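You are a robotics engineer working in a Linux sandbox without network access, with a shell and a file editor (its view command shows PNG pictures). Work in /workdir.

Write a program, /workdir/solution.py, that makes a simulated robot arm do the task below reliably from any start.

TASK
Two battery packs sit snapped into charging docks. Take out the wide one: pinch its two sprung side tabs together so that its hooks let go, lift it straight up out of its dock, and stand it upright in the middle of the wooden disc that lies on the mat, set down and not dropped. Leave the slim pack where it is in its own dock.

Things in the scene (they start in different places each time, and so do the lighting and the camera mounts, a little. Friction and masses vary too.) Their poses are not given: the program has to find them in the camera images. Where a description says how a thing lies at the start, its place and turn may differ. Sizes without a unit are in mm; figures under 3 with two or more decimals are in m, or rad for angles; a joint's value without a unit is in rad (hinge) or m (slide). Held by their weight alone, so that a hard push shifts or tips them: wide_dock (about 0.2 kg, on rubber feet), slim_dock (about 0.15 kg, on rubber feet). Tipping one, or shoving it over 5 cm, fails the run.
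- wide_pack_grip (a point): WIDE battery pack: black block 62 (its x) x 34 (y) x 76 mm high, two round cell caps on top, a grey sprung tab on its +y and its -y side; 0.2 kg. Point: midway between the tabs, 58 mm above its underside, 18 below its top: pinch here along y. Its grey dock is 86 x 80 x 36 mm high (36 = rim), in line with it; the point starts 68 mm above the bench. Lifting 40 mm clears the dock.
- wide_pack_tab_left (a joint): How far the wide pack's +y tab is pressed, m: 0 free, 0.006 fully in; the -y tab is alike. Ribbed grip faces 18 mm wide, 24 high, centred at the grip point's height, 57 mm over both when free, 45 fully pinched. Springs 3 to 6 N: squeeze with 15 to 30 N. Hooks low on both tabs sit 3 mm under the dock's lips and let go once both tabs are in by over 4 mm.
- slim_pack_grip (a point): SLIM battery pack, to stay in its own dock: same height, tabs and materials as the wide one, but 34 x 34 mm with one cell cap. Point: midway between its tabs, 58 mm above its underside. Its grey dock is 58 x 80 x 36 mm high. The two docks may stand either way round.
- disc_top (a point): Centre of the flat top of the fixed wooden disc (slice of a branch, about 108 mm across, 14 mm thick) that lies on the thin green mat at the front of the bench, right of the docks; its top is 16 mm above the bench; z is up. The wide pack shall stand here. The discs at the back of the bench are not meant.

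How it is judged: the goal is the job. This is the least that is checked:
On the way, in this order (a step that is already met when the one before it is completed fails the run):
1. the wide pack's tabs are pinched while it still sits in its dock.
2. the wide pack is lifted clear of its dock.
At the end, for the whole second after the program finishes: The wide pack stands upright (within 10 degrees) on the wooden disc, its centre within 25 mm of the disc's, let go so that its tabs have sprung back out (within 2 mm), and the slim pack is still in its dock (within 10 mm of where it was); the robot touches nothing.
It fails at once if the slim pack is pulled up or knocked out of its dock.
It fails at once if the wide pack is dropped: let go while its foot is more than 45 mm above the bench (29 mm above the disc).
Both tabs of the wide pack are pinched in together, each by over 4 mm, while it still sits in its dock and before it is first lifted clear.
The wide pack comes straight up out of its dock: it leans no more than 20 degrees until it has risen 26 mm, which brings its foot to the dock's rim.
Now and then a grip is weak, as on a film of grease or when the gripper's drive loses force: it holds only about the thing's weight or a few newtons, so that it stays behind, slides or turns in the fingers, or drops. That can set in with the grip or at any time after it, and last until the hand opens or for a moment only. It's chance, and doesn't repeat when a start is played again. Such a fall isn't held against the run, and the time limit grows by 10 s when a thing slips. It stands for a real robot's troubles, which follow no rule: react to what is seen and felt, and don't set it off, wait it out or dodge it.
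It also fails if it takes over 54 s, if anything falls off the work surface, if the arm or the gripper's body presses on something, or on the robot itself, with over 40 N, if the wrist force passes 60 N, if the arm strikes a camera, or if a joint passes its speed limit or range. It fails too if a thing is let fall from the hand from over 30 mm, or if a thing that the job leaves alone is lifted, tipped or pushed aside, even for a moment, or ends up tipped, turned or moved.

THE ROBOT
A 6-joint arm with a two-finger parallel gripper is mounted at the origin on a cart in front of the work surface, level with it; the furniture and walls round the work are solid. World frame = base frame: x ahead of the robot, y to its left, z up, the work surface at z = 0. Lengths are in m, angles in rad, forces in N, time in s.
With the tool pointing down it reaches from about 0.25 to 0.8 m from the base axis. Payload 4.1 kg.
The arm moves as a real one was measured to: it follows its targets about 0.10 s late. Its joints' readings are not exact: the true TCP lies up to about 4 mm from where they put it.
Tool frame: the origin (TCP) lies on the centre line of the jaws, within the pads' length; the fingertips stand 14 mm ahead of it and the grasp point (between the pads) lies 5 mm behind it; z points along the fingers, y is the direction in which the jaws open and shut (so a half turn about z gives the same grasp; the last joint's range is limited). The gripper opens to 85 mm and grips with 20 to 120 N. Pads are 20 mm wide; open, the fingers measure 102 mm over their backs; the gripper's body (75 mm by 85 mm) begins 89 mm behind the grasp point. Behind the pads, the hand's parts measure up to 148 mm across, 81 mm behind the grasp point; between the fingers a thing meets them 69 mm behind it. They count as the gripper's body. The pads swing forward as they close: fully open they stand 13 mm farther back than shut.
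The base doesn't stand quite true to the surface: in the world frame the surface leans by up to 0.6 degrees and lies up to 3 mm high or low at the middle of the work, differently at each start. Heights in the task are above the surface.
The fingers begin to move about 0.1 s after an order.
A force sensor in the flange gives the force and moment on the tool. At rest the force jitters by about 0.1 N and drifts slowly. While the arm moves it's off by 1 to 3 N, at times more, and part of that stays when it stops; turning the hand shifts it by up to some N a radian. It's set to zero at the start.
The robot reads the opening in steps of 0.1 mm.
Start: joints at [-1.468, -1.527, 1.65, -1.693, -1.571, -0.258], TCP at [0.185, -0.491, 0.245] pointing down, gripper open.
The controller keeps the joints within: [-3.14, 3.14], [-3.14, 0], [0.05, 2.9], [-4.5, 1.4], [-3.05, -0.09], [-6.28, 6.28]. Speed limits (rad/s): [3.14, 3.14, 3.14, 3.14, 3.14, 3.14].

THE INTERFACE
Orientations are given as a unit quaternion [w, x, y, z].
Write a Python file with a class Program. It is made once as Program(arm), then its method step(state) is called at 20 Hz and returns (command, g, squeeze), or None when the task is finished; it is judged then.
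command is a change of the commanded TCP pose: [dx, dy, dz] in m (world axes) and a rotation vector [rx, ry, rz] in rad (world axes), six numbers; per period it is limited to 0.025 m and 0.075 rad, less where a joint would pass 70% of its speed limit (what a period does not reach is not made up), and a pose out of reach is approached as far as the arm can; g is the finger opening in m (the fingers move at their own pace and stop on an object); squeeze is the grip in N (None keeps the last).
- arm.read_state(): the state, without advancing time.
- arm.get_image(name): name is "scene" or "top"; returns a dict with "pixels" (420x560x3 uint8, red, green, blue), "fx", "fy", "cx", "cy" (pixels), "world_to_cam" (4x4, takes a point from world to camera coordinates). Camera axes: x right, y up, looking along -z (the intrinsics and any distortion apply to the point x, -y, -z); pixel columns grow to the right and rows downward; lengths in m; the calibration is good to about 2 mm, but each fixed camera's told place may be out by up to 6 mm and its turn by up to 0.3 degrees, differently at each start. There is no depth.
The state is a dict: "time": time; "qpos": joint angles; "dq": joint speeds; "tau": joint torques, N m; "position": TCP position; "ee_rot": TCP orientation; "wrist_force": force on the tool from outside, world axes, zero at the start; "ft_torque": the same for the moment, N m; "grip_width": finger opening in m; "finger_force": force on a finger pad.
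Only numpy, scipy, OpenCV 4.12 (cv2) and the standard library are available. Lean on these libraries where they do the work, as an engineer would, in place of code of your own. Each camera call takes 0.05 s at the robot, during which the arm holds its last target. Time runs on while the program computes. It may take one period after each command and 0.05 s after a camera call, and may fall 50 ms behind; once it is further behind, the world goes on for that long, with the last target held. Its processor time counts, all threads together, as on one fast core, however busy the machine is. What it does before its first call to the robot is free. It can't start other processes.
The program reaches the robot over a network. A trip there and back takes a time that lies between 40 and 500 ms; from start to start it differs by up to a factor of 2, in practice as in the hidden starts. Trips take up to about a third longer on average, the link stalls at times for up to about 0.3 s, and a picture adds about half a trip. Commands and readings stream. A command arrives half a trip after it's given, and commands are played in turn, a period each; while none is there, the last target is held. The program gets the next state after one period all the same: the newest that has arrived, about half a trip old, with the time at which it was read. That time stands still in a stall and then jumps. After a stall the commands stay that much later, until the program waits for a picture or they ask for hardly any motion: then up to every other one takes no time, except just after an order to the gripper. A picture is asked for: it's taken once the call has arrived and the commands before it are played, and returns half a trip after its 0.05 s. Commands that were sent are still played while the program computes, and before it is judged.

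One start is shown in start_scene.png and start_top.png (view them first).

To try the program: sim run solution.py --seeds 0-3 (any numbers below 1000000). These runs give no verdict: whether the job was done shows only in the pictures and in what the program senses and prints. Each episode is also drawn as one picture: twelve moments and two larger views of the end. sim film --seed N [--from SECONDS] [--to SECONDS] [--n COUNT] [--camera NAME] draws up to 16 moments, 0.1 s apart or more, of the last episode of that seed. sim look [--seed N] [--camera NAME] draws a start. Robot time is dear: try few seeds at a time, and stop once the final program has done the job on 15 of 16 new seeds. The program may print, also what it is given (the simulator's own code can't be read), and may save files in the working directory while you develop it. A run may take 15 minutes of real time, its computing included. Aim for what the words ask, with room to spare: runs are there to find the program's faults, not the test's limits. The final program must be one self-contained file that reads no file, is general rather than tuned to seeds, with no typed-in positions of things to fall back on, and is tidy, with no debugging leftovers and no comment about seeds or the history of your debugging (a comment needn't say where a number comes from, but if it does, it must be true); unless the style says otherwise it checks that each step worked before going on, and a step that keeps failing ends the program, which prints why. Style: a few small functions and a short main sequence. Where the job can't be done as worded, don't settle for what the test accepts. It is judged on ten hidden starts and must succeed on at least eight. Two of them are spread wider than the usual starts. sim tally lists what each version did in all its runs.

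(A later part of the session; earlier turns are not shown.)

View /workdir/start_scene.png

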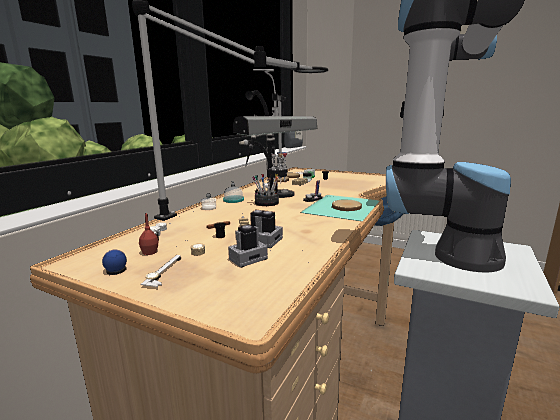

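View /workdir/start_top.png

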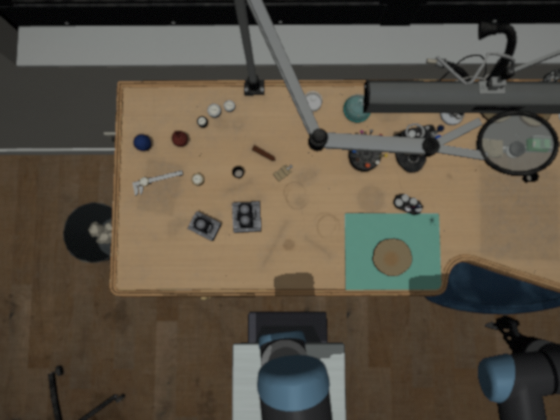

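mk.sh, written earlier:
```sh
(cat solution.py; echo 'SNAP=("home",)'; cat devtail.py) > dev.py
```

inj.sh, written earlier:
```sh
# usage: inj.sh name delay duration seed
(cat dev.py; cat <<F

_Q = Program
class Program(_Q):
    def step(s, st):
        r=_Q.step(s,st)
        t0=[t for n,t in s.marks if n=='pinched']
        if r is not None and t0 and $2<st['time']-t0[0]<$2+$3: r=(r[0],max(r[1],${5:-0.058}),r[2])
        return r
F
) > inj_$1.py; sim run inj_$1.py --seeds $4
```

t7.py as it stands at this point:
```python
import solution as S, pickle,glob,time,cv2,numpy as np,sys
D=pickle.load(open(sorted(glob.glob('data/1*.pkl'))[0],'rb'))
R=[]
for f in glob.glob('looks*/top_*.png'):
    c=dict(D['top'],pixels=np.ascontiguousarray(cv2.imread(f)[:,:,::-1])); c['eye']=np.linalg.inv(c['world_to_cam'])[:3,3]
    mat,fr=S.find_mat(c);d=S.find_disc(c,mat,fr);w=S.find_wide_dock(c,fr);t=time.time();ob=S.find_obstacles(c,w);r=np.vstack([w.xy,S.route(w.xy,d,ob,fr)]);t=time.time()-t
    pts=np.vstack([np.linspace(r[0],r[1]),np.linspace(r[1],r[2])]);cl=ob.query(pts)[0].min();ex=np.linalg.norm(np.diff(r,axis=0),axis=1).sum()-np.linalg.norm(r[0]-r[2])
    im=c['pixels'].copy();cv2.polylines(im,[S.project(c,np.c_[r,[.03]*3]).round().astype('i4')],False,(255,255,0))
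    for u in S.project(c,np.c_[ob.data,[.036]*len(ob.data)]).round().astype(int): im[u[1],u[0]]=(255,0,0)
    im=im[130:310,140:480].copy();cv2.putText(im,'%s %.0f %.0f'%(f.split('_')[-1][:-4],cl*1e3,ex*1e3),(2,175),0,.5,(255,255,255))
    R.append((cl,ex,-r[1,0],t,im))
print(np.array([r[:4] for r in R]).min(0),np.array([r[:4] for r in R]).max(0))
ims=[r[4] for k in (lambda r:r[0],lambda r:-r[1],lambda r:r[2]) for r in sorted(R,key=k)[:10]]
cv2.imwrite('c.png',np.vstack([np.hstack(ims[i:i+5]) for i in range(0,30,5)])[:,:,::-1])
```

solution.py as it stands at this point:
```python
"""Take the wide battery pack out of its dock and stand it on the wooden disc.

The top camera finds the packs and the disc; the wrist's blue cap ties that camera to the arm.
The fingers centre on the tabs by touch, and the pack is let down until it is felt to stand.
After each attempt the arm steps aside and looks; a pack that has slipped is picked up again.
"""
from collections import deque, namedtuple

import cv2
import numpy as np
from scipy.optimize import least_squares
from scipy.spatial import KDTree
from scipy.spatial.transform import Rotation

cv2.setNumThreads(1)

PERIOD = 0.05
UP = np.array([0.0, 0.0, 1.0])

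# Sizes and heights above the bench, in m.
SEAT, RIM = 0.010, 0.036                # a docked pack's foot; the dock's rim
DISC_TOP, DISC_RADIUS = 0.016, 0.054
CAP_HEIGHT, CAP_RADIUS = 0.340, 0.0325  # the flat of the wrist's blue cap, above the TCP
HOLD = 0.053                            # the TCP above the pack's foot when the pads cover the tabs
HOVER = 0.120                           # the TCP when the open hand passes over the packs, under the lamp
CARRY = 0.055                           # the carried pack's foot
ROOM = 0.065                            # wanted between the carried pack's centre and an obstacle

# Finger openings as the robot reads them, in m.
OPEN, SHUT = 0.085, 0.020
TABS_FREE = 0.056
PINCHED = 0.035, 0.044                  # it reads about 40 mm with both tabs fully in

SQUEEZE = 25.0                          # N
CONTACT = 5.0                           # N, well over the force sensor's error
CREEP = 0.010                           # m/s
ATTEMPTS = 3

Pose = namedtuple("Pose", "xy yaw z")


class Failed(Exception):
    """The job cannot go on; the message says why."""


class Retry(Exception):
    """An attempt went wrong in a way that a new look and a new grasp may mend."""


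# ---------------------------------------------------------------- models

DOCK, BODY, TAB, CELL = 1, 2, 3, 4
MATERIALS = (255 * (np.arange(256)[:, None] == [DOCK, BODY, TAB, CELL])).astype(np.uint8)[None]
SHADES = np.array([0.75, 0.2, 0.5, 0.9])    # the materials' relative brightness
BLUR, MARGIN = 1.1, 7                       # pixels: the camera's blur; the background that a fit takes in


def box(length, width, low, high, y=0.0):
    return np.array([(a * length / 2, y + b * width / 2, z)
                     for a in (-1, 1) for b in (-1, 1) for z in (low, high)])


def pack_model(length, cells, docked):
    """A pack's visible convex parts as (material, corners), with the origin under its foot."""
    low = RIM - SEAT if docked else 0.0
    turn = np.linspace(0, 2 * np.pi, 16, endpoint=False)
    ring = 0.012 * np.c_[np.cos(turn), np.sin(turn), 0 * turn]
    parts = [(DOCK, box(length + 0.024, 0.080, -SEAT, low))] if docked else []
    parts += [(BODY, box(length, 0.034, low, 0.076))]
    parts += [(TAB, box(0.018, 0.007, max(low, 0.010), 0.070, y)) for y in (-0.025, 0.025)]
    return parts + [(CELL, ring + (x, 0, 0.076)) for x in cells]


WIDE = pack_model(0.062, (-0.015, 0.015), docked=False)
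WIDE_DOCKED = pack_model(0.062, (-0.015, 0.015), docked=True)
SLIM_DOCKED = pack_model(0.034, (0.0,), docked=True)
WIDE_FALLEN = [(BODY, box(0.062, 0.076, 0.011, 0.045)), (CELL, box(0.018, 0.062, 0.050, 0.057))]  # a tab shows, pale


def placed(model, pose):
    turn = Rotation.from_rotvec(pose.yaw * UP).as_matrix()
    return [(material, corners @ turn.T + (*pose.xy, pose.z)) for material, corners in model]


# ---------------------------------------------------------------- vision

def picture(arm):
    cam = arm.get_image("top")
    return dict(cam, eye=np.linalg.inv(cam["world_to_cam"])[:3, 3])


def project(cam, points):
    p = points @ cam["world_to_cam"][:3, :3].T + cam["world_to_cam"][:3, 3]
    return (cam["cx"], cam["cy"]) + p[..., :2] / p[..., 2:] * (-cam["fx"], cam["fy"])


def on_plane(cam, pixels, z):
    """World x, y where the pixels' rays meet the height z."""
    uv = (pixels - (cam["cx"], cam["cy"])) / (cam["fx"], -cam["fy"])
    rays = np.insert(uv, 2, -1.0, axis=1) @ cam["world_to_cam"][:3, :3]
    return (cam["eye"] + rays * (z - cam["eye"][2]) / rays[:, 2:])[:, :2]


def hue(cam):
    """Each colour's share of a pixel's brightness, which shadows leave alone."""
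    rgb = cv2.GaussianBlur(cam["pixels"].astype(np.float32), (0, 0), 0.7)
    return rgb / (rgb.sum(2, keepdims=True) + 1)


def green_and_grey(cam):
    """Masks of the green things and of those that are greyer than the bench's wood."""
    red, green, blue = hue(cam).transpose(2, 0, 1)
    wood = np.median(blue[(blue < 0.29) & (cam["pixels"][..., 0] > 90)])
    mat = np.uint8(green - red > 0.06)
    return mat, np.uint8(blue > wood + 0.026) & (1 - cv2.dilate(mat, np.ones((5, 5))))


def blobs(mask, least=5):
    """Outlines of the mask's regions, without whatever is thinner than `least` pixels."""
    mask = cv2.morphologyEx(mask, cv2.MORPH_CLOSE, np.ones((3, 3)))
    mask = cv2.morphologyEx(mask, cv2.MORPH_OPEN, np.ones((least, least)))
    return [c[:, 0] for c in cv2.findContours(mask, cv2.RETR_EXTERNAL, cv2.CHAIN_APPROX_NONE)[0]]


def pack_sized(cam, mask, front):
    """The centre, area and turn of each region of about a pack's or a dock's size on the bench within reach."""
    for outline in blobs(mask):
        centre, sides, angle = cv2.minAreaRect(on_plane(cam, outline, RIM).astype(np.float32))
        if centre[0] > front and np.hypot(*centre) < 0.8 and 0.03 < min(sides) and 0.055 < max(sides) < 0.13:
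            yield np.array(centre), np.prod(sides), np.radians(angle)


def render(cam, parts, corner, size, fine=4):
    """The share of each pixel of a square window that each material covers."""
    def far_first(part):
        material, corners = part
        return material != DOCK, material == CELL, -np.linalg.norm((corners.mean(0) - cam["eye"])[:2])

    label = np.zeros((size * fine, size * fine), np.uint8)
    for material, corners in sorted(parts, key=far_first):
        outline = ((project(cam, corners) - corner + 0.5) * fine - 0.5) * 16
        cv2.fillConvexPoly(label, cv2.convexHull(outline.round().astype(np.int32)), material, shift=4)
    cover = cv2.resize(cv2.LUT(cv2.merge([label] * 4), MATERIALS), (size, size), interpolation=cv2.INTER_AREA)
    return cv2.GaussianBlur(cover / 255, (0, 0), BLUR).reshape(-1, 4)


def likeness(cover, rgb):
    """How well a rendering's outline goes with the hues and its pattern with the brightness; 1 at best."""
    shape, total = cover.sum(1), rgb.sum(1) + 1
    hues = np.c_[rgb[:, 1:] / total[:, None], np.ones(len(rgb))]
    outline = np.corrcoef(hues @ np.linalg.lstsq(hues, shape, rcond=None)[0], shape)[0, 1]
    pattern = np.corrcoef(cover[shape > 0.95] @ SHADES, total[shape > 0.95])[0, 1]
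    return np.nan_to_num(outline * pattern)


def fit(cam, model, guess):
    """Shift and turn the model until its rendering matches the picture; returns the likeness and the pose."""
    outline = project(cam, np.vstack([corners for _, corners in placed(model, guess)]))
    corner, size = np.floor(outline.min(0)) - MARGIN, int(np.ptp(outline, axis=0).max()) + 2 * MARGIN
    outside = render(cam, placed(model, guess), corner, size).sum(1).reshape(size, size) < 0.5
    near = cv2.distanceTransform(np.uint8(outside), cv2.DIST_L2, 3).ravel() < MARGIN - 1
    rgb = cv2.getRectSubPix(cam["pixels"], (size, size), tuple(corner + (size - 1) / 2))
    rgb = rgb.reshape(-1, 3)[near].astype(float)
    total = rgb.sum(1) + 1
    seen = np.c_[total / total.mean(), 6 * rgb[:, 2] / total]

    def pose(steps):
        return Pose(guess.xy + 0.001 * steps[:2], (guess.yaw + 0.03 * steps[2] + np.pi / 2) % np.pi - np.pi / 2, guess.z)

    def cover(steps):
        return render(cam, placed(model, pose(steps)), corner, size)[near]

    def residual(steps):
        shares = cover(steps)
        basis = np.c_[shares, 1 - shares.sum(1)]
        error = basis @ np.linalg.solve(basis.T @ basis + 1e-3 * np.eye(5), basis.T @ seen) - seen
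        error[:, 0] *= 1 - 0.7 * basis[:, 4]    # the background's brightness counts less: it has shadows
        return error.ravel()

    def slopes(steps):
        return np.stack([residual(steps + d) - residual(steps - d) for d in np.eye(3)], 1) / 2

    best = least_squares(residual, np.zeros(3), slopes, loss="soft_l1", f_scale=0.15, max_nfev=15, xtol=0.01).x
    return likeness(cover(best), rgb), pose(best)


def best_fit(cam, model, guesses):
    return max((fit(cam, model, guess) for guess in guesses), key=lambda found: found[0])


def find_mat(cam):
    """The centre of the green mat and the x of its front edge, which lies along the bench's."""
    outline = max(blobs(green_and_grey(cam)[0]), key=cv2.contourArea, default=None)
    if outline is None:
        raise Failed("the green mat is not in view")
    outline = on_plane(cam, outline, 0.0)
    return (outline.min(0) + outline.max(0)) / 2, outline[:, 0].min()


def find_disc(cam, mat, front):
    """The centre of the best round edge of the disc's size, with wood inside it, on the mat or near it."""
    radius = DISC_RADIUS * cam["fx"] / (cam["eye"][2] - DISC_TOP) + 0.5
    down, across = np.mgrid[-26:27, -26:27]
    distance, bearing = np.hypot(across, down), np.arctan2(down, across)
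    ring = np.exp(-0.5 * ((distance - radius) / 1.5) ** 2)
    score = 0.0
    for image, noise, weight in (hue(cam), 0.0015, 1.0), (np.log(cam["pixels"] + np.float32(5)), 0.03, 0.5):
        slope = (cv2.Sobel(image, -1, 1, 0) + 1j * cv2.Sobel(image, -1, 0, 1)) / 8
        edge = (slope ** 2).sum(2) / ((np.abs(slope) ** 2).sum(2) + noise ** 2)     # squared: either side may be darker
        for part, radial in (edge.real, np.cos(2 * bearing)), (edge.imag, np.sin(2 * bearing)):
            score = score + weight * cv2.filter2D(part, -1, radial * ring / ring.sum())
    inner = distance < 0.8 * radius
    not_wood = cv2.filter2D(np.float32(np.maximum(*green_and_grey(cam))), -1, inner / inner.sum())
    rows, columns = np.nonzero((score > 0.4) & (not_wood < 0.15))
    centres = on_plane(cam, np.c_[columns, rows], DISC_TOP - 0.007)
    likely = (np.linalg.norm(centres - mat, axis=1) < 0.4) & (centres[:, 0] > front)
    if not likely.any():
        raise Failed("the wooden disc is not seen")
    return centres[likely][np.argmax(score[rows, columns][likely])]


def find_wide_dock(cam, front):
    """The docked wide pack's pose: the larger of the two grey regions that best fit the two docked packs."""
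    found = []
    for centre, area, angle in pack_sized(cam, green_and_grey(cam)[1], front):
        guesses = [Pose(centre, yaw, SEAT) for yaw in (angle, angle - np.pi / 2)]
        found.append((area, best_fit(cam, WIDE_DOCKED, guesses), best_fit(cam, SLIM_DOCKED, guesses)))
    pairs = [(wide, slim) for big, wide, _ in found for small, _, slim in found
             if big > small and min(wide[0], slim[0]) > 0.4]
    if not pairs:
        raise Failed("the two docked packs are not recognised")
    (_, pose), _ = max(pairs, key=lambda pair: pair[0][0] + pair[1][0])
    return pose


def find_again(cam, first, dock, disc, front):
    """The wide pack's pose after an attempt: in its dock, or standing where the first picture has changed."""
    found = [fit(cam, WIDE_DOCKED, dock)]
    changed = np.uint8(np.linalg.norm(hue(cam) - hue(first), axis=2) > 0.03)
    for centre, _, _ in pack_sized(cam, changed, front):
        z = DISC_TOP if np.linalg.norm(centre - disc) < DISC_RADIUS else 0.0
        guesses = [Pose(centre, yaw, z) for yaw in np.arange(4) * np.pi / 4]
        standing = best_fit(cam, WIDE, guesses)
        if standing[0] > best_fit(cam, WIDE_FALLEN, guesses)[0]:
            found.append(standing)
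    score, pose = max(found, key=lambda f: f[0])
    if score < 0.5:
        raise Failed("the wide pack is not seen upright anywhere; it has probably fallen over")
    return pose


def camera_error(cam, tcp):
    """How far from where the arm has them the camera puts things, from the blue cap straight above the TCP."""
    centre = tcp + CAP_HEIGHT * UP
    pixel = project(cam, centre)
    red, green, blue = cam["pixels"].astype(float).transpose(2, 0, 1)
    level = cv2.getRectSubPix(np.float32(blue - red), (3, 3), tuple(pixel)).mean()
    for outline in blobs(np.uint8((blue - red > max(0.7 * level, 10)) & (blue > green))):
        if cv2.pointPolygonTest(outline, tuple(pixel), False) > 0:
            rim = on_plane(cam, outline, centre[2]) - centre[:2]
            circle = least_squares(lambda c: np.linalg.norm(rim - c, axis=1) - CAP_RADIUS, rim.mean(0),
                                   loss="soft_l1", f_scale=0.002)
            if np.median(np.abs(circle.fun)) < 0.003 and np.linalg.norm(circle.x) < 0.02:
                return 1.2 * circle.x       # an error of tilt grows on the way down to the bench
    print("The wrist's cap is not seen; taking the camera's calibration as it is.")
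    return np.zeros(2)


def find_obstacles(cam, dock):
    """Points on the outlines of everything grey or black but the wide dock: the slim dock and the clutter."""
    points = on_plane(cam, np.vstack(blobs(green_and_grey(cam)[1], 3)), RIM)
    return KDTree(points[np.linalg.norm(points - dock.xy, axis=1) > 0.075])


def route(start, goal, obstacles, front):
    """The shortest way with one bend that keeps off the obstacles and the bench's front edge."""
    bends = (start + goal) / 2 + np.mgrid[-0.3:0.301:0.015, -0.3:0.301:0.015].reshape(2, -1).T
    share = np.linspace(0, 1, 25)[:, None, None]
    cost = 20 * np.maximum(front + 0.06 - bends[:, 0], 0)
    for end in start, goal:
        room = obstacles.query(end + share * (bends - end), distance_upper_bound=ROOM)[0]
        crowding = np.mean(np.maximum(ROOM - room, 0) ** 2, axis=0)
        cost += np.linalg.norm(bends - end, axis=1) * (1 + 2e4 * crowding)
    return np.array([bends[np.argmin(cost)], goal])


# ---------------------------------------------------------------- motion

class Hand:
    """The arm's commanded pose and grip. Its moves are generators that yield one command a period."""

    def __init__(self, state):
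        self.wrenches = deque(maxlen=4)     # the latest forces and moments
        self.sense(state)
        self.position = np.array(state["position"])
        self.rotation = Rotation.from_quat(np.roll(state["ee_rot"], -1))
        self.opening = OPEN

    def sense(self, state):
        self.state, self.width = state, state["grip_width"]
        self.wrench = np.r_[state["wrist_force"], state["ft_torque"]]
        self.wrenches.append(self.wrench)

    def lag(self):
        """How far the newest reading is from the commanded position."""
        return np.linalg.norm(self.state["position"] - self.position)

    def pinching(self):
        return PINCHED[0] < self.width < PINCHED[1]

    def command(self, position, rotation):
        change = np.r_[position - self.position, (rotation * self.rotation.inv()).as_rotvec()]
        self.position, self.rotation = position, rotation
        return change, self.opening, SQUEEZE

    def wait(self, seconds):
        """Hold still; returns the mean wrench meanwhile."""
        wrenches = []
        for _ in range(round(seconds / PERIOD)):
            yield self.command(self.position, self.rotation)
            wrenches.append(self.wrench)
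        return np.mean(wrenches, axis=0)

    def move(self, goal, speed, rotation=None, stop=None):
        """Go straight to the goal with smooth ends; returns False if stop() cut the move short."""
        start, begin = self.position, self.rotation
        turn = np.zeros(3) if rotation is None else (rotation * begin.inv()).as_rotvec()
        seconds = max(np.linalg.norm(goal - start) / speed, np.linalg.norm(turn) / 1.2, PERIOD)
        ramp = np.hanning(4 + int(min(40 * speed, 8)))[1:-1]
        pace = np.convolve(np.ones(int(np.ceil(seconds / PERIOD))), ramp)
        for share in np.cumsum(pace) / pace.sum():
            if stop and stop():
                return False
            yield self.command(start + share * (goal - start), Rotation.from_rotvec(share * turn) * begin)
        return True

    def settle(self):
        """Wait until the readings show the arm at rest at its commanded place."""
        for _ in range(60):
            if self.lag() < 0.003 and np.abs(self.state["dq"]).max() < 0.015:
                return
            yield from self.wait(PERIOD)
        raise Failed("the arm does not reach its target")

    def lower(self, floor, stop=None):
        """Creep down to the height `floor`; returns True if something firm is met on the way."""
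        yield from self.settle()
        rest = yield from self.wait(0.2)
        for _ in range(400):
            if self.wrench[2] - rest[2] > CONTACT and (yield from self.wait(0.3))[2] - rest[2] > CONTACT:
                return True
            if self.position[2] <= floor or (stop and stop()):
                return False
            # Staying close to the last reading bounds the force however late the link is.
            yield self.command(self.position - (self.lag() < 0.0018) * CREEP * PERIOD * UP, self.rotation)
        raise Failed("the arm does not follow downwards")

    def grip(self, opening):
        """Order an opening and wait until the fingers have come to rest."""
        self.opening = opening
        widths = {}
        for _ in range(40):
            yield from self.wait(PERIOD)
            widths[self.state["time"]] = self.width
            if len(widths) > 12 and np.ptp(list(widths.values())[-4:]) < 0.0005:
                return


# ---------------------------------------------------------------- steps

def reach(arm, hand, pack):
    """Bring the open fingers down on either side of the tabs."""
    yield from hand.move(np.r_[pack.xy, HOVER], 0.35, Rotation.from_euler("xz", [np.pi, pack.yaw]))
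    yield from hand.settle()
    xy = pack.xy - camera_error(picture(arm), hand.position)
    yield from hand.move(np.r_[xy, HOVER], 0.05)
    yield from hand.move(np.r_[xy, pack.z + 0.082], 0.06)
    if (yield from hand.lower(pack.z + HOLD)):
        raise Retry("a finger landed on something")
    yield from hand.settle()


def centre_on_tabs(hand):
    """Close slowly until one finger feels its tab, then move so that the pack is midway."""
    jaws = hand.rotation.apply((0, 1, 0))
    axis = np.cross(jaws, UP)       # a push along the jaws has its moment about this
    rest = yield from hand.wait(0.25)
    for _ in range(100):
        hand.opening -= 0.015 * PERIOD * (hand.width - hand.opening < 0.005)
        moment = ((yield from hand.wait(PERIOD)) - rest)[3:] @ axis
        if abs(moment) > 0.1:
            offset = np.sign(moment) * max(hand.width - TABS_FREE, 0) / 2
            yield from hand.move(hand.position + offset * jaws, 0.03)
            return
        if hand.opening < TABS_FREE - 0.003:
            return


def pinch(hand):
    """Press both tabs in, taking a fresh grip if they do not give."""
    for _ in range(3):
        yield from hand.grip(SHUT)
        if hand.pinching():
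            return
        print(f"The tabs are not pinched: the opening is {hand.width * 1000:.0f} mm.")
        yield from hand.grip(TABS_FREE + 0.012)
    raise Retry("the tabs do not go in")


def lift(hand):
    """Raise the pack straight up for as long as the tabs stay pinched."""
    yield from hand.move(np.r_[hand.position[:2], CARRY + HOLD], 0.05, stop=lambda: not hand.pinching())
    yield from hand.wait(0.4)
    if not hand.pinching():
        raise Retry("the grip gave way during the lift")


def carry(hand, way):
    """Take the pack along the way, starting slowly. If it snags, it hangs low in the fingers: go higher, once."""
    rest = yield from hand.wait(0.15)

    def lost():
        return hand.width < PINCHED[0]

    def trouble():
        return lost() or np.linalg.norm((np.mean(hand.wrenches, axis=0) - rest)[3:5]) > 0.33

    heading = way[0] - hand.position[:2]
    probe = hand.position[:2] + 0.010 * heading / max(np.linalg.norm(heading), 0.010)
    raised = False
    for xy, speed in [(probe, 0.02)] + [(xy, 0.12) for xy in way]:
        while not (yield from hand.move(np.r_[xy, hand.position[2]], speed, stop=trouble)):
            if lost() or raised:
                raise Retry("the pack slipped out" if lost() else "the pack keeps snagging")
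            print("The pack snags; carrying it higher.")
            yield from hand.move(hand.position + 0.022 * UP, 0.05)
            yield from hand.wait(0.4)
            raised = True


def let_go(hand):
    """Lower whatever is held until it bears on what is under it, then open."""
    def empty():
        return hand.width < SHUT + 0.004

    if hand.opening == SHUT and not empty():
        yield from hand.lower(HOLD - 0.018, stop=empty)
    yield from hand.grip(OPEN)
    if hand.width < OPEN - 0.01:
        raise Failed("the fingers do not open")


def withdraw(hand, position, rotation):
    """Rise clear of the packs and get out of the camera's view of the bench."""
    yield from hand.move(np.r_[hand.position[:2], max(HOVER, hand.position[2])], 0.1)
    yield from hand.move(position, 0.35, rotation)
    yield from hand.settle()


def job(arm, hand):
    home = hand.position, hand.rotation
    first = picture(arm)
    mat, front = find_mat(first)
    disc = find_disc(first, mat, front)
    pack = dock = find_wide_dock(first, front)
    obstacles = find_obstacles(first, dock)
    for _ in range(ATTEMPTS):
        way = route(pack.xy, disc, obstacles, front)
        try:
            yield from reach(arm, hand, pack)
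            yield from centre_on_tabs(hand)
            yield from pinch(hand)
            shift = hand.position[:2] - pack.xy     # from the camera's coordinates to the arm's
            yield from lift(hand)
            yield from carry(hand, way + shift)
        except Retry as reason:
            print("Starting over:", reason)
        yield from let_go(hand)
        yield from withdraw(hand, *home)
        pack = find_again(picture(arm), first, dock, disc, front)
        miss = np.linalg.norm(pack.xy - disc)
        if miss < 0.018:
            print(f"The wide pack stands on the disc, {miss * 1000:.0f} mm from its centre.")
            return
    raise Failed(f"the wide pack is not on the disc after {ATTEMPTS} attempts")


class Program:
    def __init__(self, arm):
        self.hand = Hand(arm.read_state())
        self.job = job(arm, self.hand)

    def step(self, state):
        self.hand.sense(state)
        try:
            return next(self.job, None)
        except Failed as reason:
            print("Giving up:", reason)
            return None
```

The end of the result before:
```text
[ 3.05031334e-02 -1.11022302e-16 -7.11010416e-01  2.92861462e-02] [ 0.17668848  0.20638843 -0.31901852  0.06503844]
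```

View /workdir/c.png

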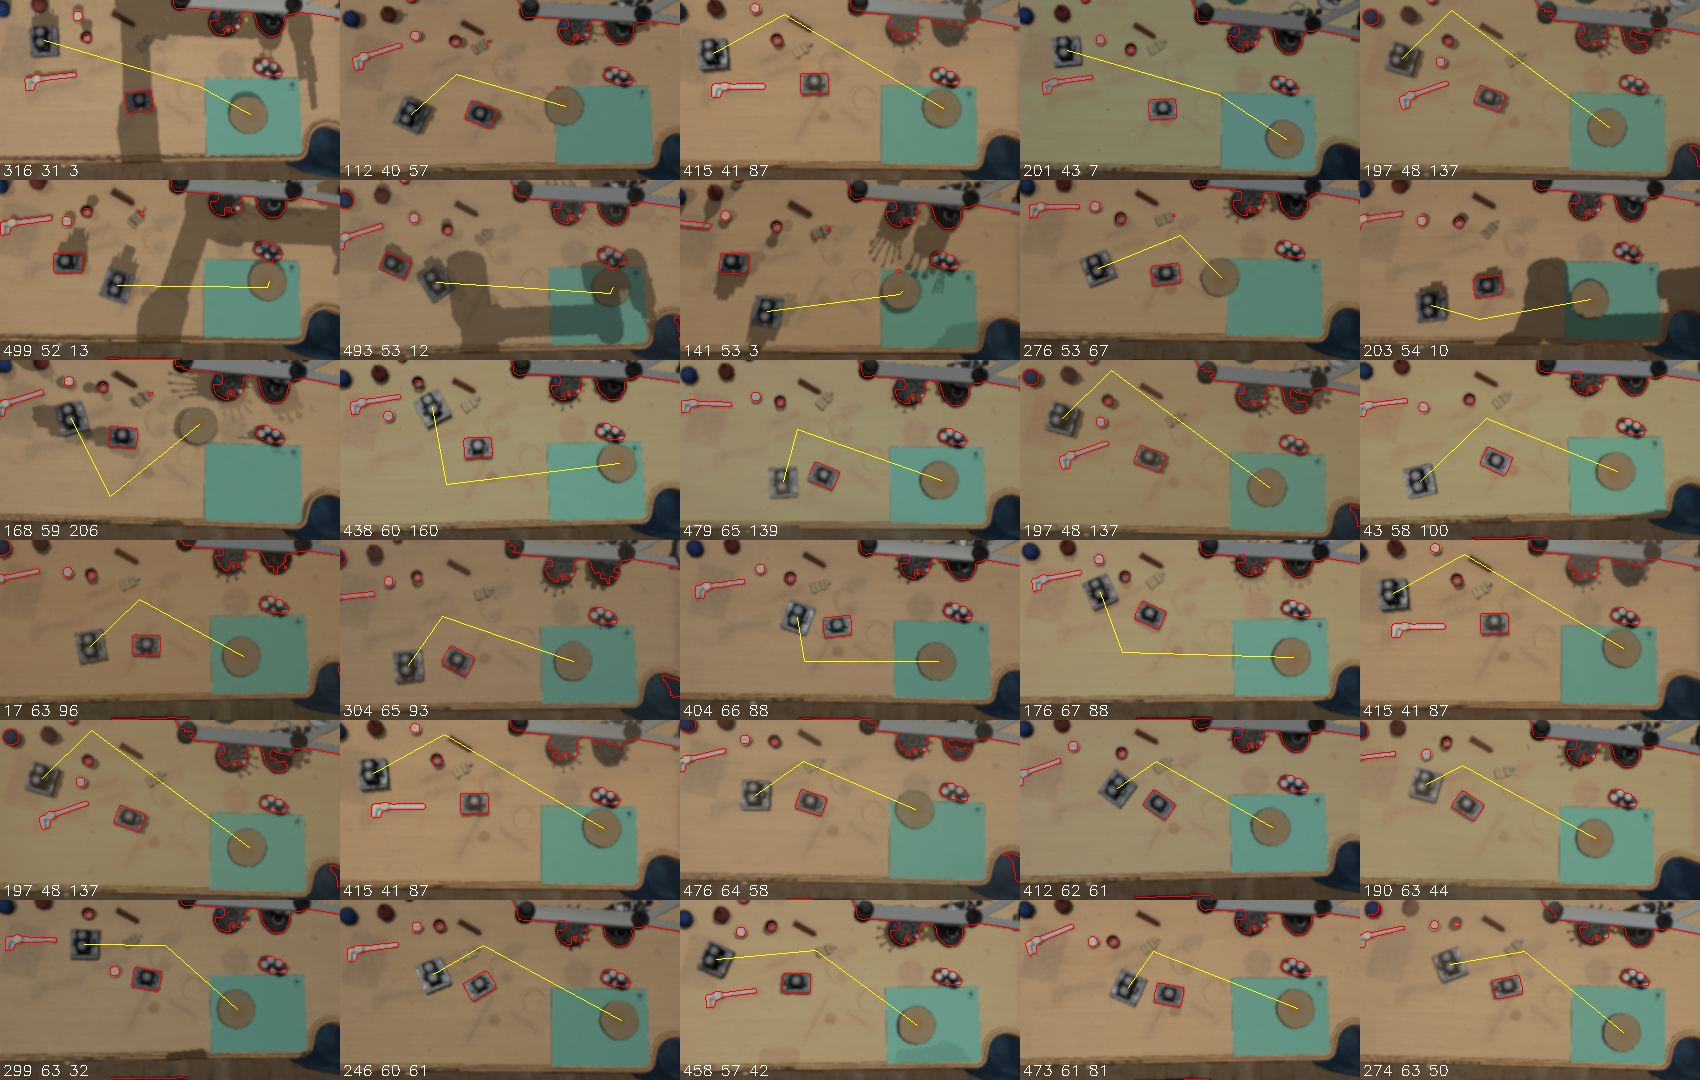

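```bash
cd /workdir; python3 - <<'E'
s=open('solution.py').read()
s=s.replace('''everything grey or black but the wide dock: the slim dock and the clutter."""
    points = on_plane(cam, np.vstack(blobs(green_and_grey(cam)[1], 3)), RIM)
''','''the slim dock and of the larger grey or black clutter."""
    outlines = [outline for outline in blobs(green_and_grey(cam)[1], 3) if cv2.contourArea(outline) > 170]
    points = on_plane(cam, np.vstack(outlines), RIM)
''')
open('solution.py','w').write(s)
E
sed -i 's/^print(np.array/hold=0\nprint(np.array/; s/R.append((cl,ex,-r\[1,0\],t,im))/R.append((cl,ex,-r[1,0],t,ob.query([.535,-.335])[0],im))/; s/r\[:4\]/r[:5]/g; s/ims=\[r\[4\]/ims=[r[5]/' t7.py; OMP_NUM_THREADS=1 python3 t7.py; sh mk.sh; for s in 515 429 505; do sim run dev.py --seeds $s & done; wait
```

View /workdir/c.png

```text
[ 5.23003119e-02 -1.11022302e-16 -6.42373300e-01  2.91516781e-02
  1.05915330e-03] [ 0.17668848  0.16383653 -0.31901852  0.07299924  0.02732156]
seed 429: ran (25.4 s, 0.54 s of it while the program computed)
  peaks (forces smoothed over 0.04 s; joint_speed as a share of its limit): {'wrist_N': 20.31, 'joint_speed': 0.25}
  printed:
    data/r2_219758858.pkl
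    The wide pack stands on the disc, 3 mm from its centre.
    [('reach', 0.0), ('centr', 7.3), ('pinch', 9.7), ('lift', 10.3), ('carry', 11.8), ('let_g', 16.2), ('withd', 21.2)]
seed 505: ran (26.82 s, 0.62 s of it while the program computed)
  peaks (forces smoothed over 0.04 s; joint_speed as a share of its limit): {'wrist_N': 22.93, 'joint_speed': 0.29}
  printed:
    data/r2_219758858.pkl
    The wide pack stands on the disc, 1 mm from its centre.
    [('reach', 0.0), ('centr', 7.7), ('pinch', 10.0), ('lift', 10.7), ('carry', 12.2), ('let_g', 16.9), ('withd', 21.9)]
seed 515: ran (27.88 s, 0.66 s of it while the program computed)
  peaks (forces smoothed over 0.04 s; joint_speed as a share of its limit): {'wrist_N': 21.33, 'joint_speed': 0.28}
  printed:
    data/r2_219758858.pkl
    The wide pack stands on the disc, 4 mm from its centre.
    [('reach', 0.0), ('centr', 7.5), ('pinch', 9.8), ('lift', 10.5), ('carry', 12.0), ('let_g', 17.7), ('withd', 23.3)]
seed 429 drawn, picture: /workdir/pics/film_22_429.png
1 run
seed 505 drawn, picture: /workdir/pics/film_20_505.png
1 run
seed 515 drawn, picture: /workdir/pics/film_21_515.png
1 run
```

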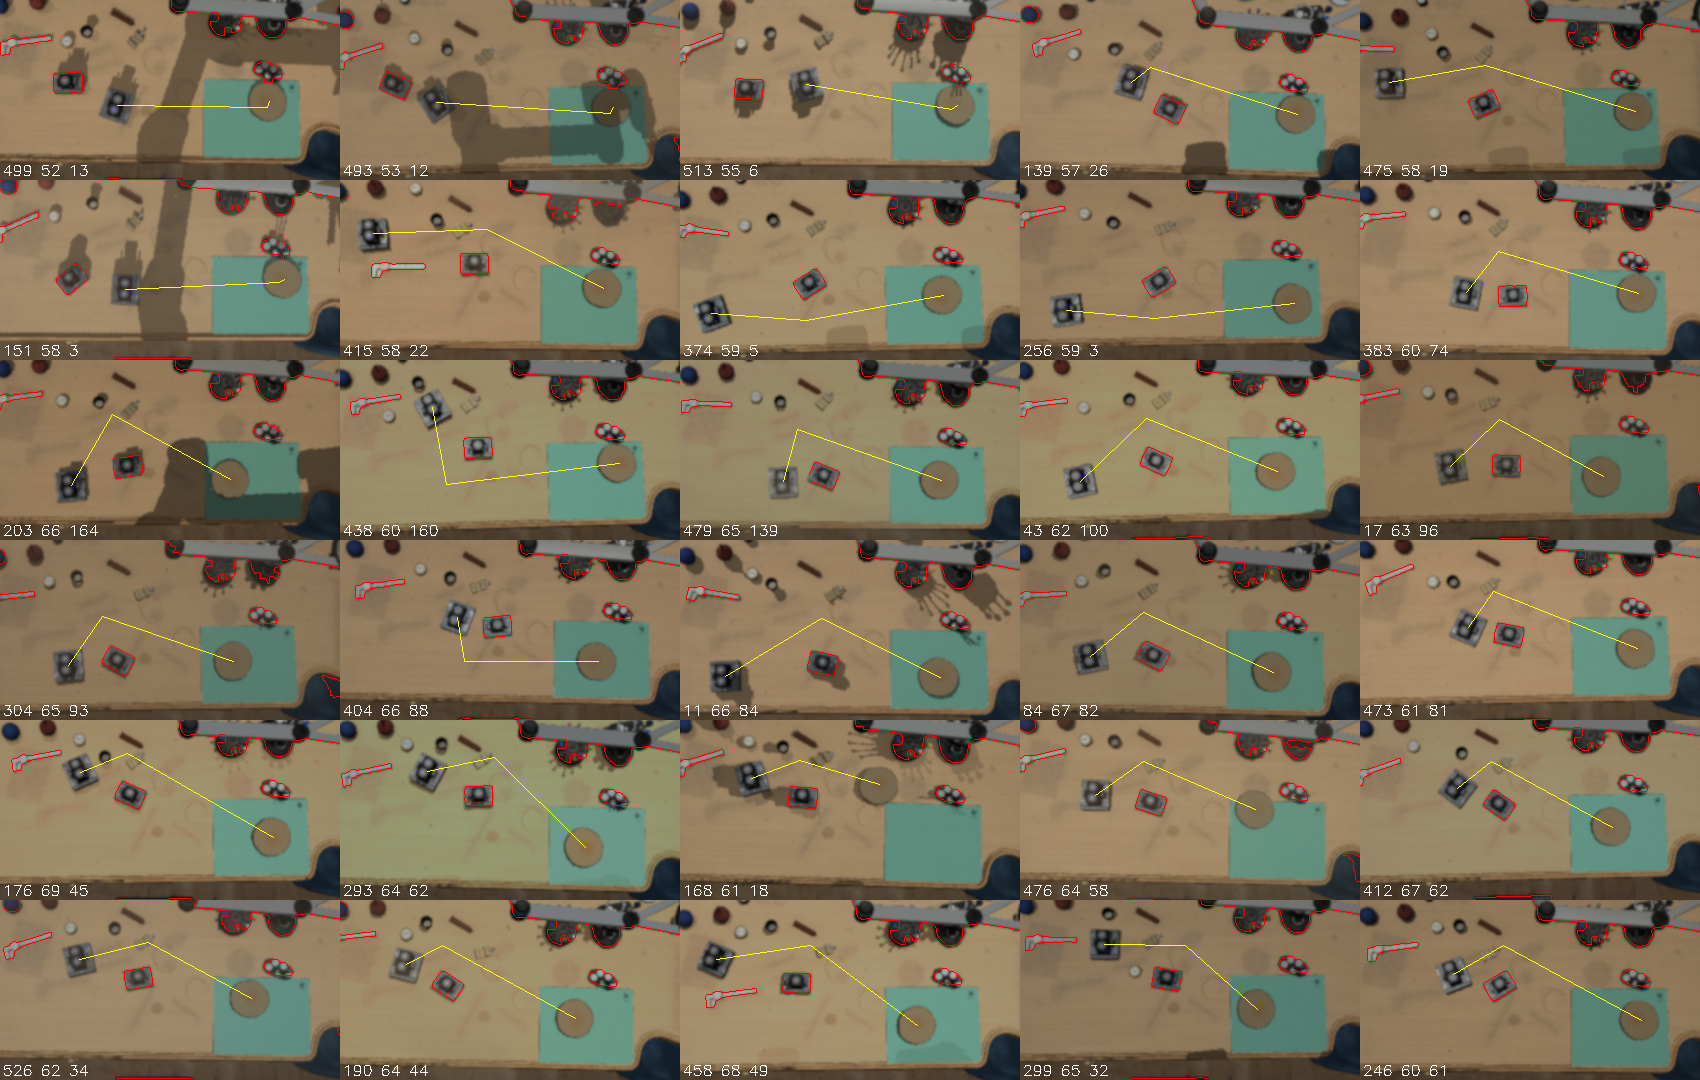

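```bash
cd /workdir; sh inj.sh f 0.7 1.0 8; sed -n 195,300p solution.py; awk 'length>120' solution.py; wc -l solution.py
```

```text
seed 8: ran (49.13 s, 0.94 s of it while the program computed)
  peaks (forces smoothed over 0.04 s; joint_speed as a share of its limit): {'wrist_N': 22.27, 'joint_speed': 0.34}
  printed:
    data/r2_219857418.pkl
    Starting over: the grip gave way during the lift
    The wide pack stands on the disc, 2 mm from its centre.
    [('reach', 0.0), ('centr', 8.5), ('pinch', 10.9), ('lift', 11.6), ('let_g', 12.9), ('withd', 16.5), ('reach', 20.2), ('centr', 28.0), ('pinch', 30.4), ('lift', 31.1), ('carry', 32.6), ('let_g', 39.1), ('withd', 44.6)]
seed 8 drawn, picture: /workdir/pics/film_23_8.png
1 run
        raise Failed("the green mat is not in view")
    outline = on_plane(cam, outline, 0.0)
    return (outline.min(0) + outline.max(0)) / 2, outline[:, 0].min()


def find_disc(cam, mat, front):
    """The centre of the best round edge of the disc's size, with wood inside it, on the mat or near it."""
    radius = DISC_RADIUS * cam["fx"] / (cam["eye"][2] - DISC_TOP) + 0.5
    down, across = np.mgrid[-26:27, -26:27]
    distance, bearing = np.hypot(across, down), np.arctan2(down, across)
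    ring = np.exp(-0.5 * ((distance - radius) / 1.5) ** 2)
    score = 0.0
    for image, noise, weight in (hue(cam), 0.0015, 1.0), (np.log(cam["pixels"] + np.float32(5)), 0.03, 0.5):
        slope = (cv2.Sobel(image, -1, 1, 0) + 1j * cv2.Sobel(image, -1, 0, 1)) / 8
        edge = (slope ** 2).sum(2) / ((np.abs(slope) ** 2).sum(2) + noise ** 2)     # squared: either side may be darker
        for part, radial in (edge.real, np.cos(2 * bearing)), (edge.imag, np.sin(2 * bearing)):
            score = score + weight * cv2.filter2D(part, -1, radial * ring / ring.sum())
    inner = distance < 0.8 * radius
    not_wood = cv2.filter2D(np.float32(np.maximum(*green_and_grey(cam))), -1, inner / inner.sum())
    rows, columns = np.nonzero((score > 0.4) & (not_wood < 0.15))
    centres = on_plane(cam, np.c_[columns, rows], DISC_TOP - 0.007)
    likely = (np.linalg.norm(centres - mat, axis=1) < 0.4) & (centres[:, 0] > front)
    if not likely.any():
        raise Failed("the wooden disc is not seen")
    return centres[likely][np.argmax(score[rows, columns][likely])]


def find_wide_dock(cam, front):
    """The docked wide pack's pose: the larger of the two grey regions that best fit the two docked packs."""
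    found = []
    for centre, area, angle in pack_sized(cam, green_and_grey(cam)[1], front):
        guesses = [Pose(centre, yaw, SEAT) for yaw in (angle, angle - np.pi / 2)]
        found.append((area, best_fit(cam, WIDE_DOCKED, guesses), best_fit(cam, SLIM_DOCKED, guesses)))
    pairs = [(wide, slim) for big, wide, _ in found for small, _, slim in found
             if big > small and min(wide[0], slim[0]) > 0.4]
    if not pairs:
        raise Failed("the two docked packs are not recognised")
    (_, pose), _ = max(pairs, key=lambda pair: pair[0][0] + pair[1][0])
    return pose


def find_again(cam, first, dock, disc, front):
    """The wide pack's pose after an attempt: in its dock, or standing where the first picture has changed."""
    found = [fit(cam, WIDE_DOCKED, dock)]
    changed = np.uint8(np.linalg.norm(hue(cam) - hue(first), axis=2) > 0.03)
    for centre, _, _ in pack_sized(cam, changed, front):
        z = DISC_TOP if np.linalg.norm(centre - disc) < DISC_RADIUS else 0.0
        guesses = [Pose(centre, yaw, z) for yaw in np.arange(4) * np.pi / 4]
        standing = best_fit(cam, WIDE, guesses)
        if standing[0] > best_fit(cam, WIDE_FALLEN, guesses)[0]:
            found.append(standing)
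    score, pose = max(found, key=lambda f: f[0])
    if score < 0.5:
        raise Failed("the wide pack is not seen upright anywhere; it has probably fallen over")
    return pose


def camera_error(cam, tcp):
    """How far from where the arm has them the camera puts things, from the blue cap straight above the TCP."""
    centre = tcp + CAP_HEIGHT * UP
    pixel = project(cam, centre)
    red, green, blue = cam["pixels"].astype(float).transpose(2, 0, 1)
    level = cv2.getRectSubPix(np.float32(blue - red), (3, 3), tuple(pixel)).mean()
    for outline in blobs(np.uint8((blue - red > max(0.7 * level, 10)) & (blue > green))):
        if cv2.pointPolygonTest(outline, tuple(pixel), False) > 0:
            rim = on_plane(cam, outline, centre[2]) - centre[:2]
            circle = least_squares(lambda c: np.linalg.norm(rim - c, axis=1) - CAP_RADIUS, rim.mean(0),
                                   loss="soft_l1", f_scale=0.002)
            if np.median(np.abs(circle.fun)) < 0.003 and np.linalg.norm(circle.x) < 0.02:
                return 1.2 * circle.x       # an error of tilt grows on the way down to the bench
    print("The wrist's cap is not seen; taking the camera's calibration as it is.")
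    return np.zeros(2)


def find_obstacles(cam, dock):
    """Points on the outlines of the slim dock and of the larger grey or black clutter."""
    outlines = [outline for outline in blobs(green_and_grey(cam)[1], 3) if cv2.contourArea(outline) > 170]
    points = on_plane(cam, np.vstack(outlines), RIM)
    return KDTree(points[np.linalg.norm(points - dock.xy, axis=1) > 0.075])


def route(start, goal, obstacles, front):
    """The shortest way with one bend that keeps off the obstacles and the bench's front edge."""
    bends = (start + goal) / 2 + np.mgrid[-0.3:0.301:0.015, -0.3:0.301:0.015].reshape(2, -1).T
    share = np.linspace(0, 1, 25)[:, None, None]
    cost = 20 * np.maximum(front + 0.06 - bends[:, 0], 0)
    for end in start, goal:
        room = obstacles.query(end + share * (bends - end), distance_upper_bound=ROOM)[0]
        crowding = np.mean(np.maximum(ROOM - room, 0) ** 2, axis=0)
        cost += np.linalg.norm(bends - end, axis=1) * (1 + 2e4 * crowding)
    return np.array([bends[np.argmin(cost)], goal])


# ---------------------------------------------------------------- motion

class Hand:
    """The arm's commanded pose and grip. Its moves are generators that yield one command a period."""

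    def __init__(self, state):
        self.wrenches = deque(maxlen=4)     # the latest forces and moments
        self.sense(state)
        self.position = np.array(state["position"])
        self.rotation = Rotation.from_quat(np.roll(state["ee_rot"], -1))
        self.opening = OPEN

    def sense(self, state):
        return Pose(guess.xy + 0.001 * steps[:2], (guess.yaw + 0.03 * steps[2] + np.pi / 2) % np.pi - np.pi / 2, guess.z)
500 solution.py
```

```bash
cd /workdir; python3 - <<'E'
s=open('solution.py').read()
s=s.replace('''        return Pose(guess.xy + 0.001 * steps[:2], (guess.yaw + 0.03 * steps[2] + np.pi / 2) % np.pi - np.pi / 2, guess.z)
''','''        yaw = (guess.yaw + 0.03 * steps[2] + np.pi / 2) % np.pi - np.pi / 2
        return Pose(guess.xy + 0.001 * steps[:2], yaw, guess.z)
''')
open('solution.py','w').write(s)
E
sim run solution.py --seeds 1000-1003; sim run solution.py --seeds 1004-1007
```

```text
seed 1000: ran (24.4 s, 0.74 s of it while the program computed)
  peaks (forces smoothed over 0.04 s; joint_speed as a share of its limit): {'wrist_N': 23.59, 'joint_speed': 0.28}
  printed:
    The wide pack stands on the disc, 2 mm from its centre.
seed 1001: ran (27.3 s, 0.72 s of it while the program computed)
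  peaks (forces smoothed over 0.04 s; joint_speed as a share of its limit): {'wrist_N': 23.04, 'joint_speed': 0.3}
  printed:
    The wide pack stands on the disc, 4 mm from its centre.
seed 1002: ran (24.7 s, 0.82 s of it while the program computed)
  peaks (forces smoothed over 0.04 s; joint_speed as a share of its limit): {'wrist_N': 20.33, 'joint_speed': 0.25}
  printed:
    The wide pack stands on the disc, 3 mm from its centre.
seed 1003: ran (27.87 s, 0.87 s of it while the program computed)
  peaks (forces smoothed over 0.04 s; joint_speed as a share of its limit): {'wrist_N': 20.22, 'joint_speed': 0.34}
  printed:
    The wide pack stands on the disc, 3 mm from its centre.
seed 1000 drawn, picture: /workdir/pics/film_27_1000.png
seed 1001 drawn, picture: /workdir/pics/film_27_1001.png
seed 1002 drawn, picture: /workdir/pics/film_27_1002.png
seed 1003 drawn, picture: /workdir/pics/film_27_1003.png
4 run
seed 1004: ran (26.07 s, 0.82 s of it while the program computed)
  peaks (forces smoothed over 0.04 s; joint_speed as a share of its limit): {'wrist_N': 25.39, 'joint_speed': 0.32}
  printed:
    The wide pack stands on the disc, 2 mm from its centre.
seed 1005: ran (28.24 s, 0.78 s of it while the program computed)
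  peaks (forces smoothed over 0.04 s; joint_speed as a share of its limit): {'wrist_N': 22.48, 'joint_speed': 0.32}
  printed:
    The wide pack stands on the disc, 4 mm from its centre.
seed 1006: ran (27.43 s, 0.74 s of it while the program computed)
  peaks (forces smoothed over 0.04 s; joint_speed as a share of its limit): {'wrist_N': 24.65, 'joint_speed': 0.33}
  printed:
    The wide pack stands on the disc, 4 mm from its centre.
seed 1007: ran (25.63 s, 0.87 s of it while the program computed)
  peaks (forces smoothed over 0.04 s; joint_speed as a share of its limit): {'wrist_N': 20.6, 'joint_speed': 0.25}
  printed:
    The wide pack stands on the disc, 2 mm from its centre.
seed 1004 drawn, picture: /workdir/pics/film_31_1004.png
seed 1005 drawn, picture: /workdir/pics/film_31_1005.png
seed 1006 drawn, picture: /workdir/pics/film_31_1006.png
seed 1007 drawn, picture: /workdir/pics/film_31_1007.png
4 run
```

```bash
cd /workdir; sim run solution.py --seeds 1008-1011 | grep -v drawn; sim run solution.py --seeds 1012-1015 | grep -v drawn; sim tally; python3 - <<'E'
import cv2,glob,numpy as np
t=[]
for s in range(1000,1016):
    im=cv2.imread(glob.glob(f'pics/film_*_{s}.png')[0])
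    a=im[830:1000,150:500]; b=im[845:1015,800:1070]; x=np.hstack([a,b]); cv2.putText(x,str(s),(2,165),0,.5,(0,0,0)); t.append(x)
t+=[t[0]*0]*2
cv2.imwrite('c.png',np.vstack([np.hstack(t[i:i+3]) for i in range(0,18,3)]))
E
```

View /workdir/c.png

```text
seed 1008: ran (25.14 s, 0.82 s of it while the program computed)
  peaks (forces smoothed over 0.04 s; joint_speed as a share of its limit): {'wrist_N': 24.1, 'joint_speed': 0.29}
  printed:
    The wide pack stands on the disc, 2 mm from its centre.
seed 1009: ran (28.2 s, 0.72 s of it while the program computed)
  peaks (forces smoothed over 0.04 s; joint_speed as a share of its limit): {'wrist_N': 27.94, 'joint_speed': 0.36}
  printed:
    The wide pack stands on the disc, 4 mm from its centre.
seed 1010: ran (25.01 s, 1.42 s of it while the program computed)
  peaks (forces smoothed over 0.04 s; joint_speed as a share of its limit): {'wrist_N': 20.56, 'joint_speed': 0.28}
  printed:
    The wrist's cap is not seen; taking the camera's calibration as it is.
    The wide pack stands on the disc, 1 mm from its centre.
seed 1011: ran (24.87 s, 0.82 s of it while the program computed)
  peaks (forces smoothed over 0.04 s; joint_speed as a share of its limit): {'wrist_N': 22.26, 'joint_speed': 0.27}
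  printed:
    The wide pack stands on the disc, 1 mm from its centre.
4 run
seed 1012: ran (26.59 s, 0.95 s of it while the program computed)
  peaks (forces smoothed over 0.04 s; joint_speed as a share of its limit): {'wrist_N': 21.66, 'joint_speed': 0.27}
  printed:
    The wide pack stands on the disc, 2 mm from its centre.
seed 1013: ran (27.17 s, 0.62 s of it while the program computed)
  peaks (forces smoothed over 0.04 s; joint_speed as a share of its limit): {'wrist_N': 18.94, 'joint_speed': 0.27}
  printed:
    The wide pack stands on the disc, 2 mm from its centre.
seed 1014: ran (25.78 s, 0.68 s of it while the program computed)
  peaks (forces smoothed over 0.04 s; joint_speed as a share of its limit): {'wrist_N': 24.91, 'joint_speed': 0.29}
  printed:
    The wide pack stands on the disc, 2 mm from its centre.
seed 1015: ran (25.94 s, 0.86 s of it while the program computed)
  peaks (forces smoothed over 0.04 s; joint_speed as a share of its limit): {'wrist_N': 20.82, 'joint_speed': 0.28}
  printed:
    The wide pack stands on the disc, 2 mm from its centre.
4 run
versions 1-2: 5 runs
version 3, dev.py: 6 runs, on seeds 3-8; peak wrist force 28 N, highest fall 0 mm, largest shift of a thing to be left alone 0 mm
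version 4, inj_a.py: 1 runs, on seeds 3; peak wrist force 25 N, highest fall 0 mm, largest shift of a thing to be left alone 0 mm
version 5, inj_b.py: 1 runs, on seeds 4; peak wrist force 29 N, highest fall 26 mm, largest shift of a thing to be left alone 0 mm
version 6, inj_e.py: 1 runs, on seeds 7; peak wrist force 60 N, highest fall 20 mm, largest shift of a thing to be left alone 48 mm
version 7, inj_d.py: 1 runs, on seeds 6; peak wrist force 28 N, highest fall 41 mm, largest shift of a thing to be left alone 0 mm
version 8, inj_c.py: 1 runs, on seeds 5; peak wrist force 21 N, highest fall 16 mm, largest shift of a thing to be left alone 2 mm
version 9, inj_e.py: 1 runs, on seeds 7; peak wrist force 22 N, highest fall 18 mm, largest shift of a thing to be left alone 8 mm
version 10, dev.py: 1 runs, on seeds 168; peak wrist force 20 N, highest fall 0 mm, largest shift of a thing to be left alone 0 mm
version 11, inj_c.py: 1 runs, on seeds 5; peak wrist force 20 N, highest fall 17 mm, largest shift of a thing to be left alone 0 mm
version 12, dev.py: 3 runs, on seeds 429,505,515; peak wrist force 23 N, highest fall 0 mm, largest shift of a thing to be left alone 0 mm
version 13, inj_f.py: 1 runs, on seeds 8; peak wrist force 22 N, highest fall 12 mm, largest shift of a thing to be left alone 0 mm
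version 14, solution.py as it stands: 16 runs, on seeds 1000-1015; peak wrist force 28 N, highest fall 0 mm, largest shift of a thing to be left alone 0 mm
```

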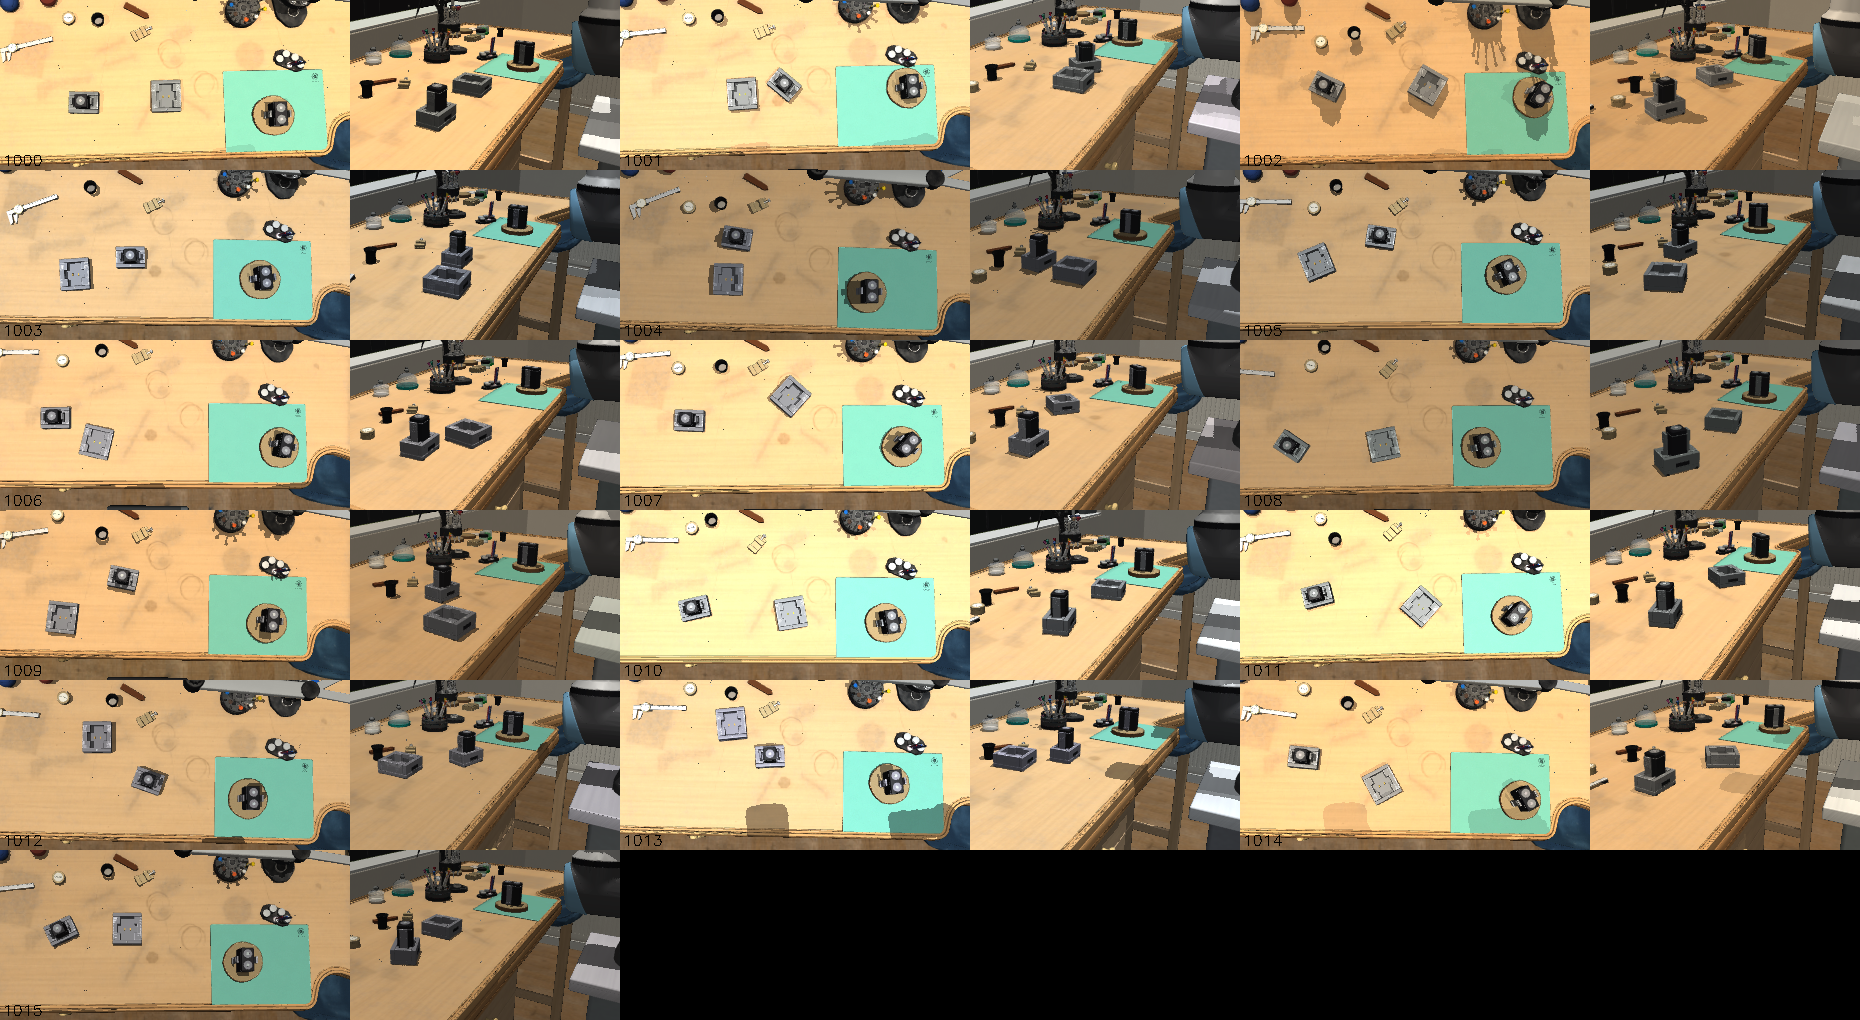

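```bash
cd /workdir; mkdir -p dev_files; mv inj* t[0-9].* dev.py devtail.py mk.sh old_disc.py probe.py crop.py tri.py vis.py cap.py lg.py sn.py c.png c2.png looks looks_old data dev_files/; rm -rf __pycache__; ls; sim tally | tail -1
```

```text
dev_files
pics
solution.py
start_scene.png
start_top.png
version 14, solution.py as it stands: 16 runs, on seeds 1000-1015; peak wrist force 28 N, highest fall 0 mm, largest shift of a thing to be left alone 0 mm
```

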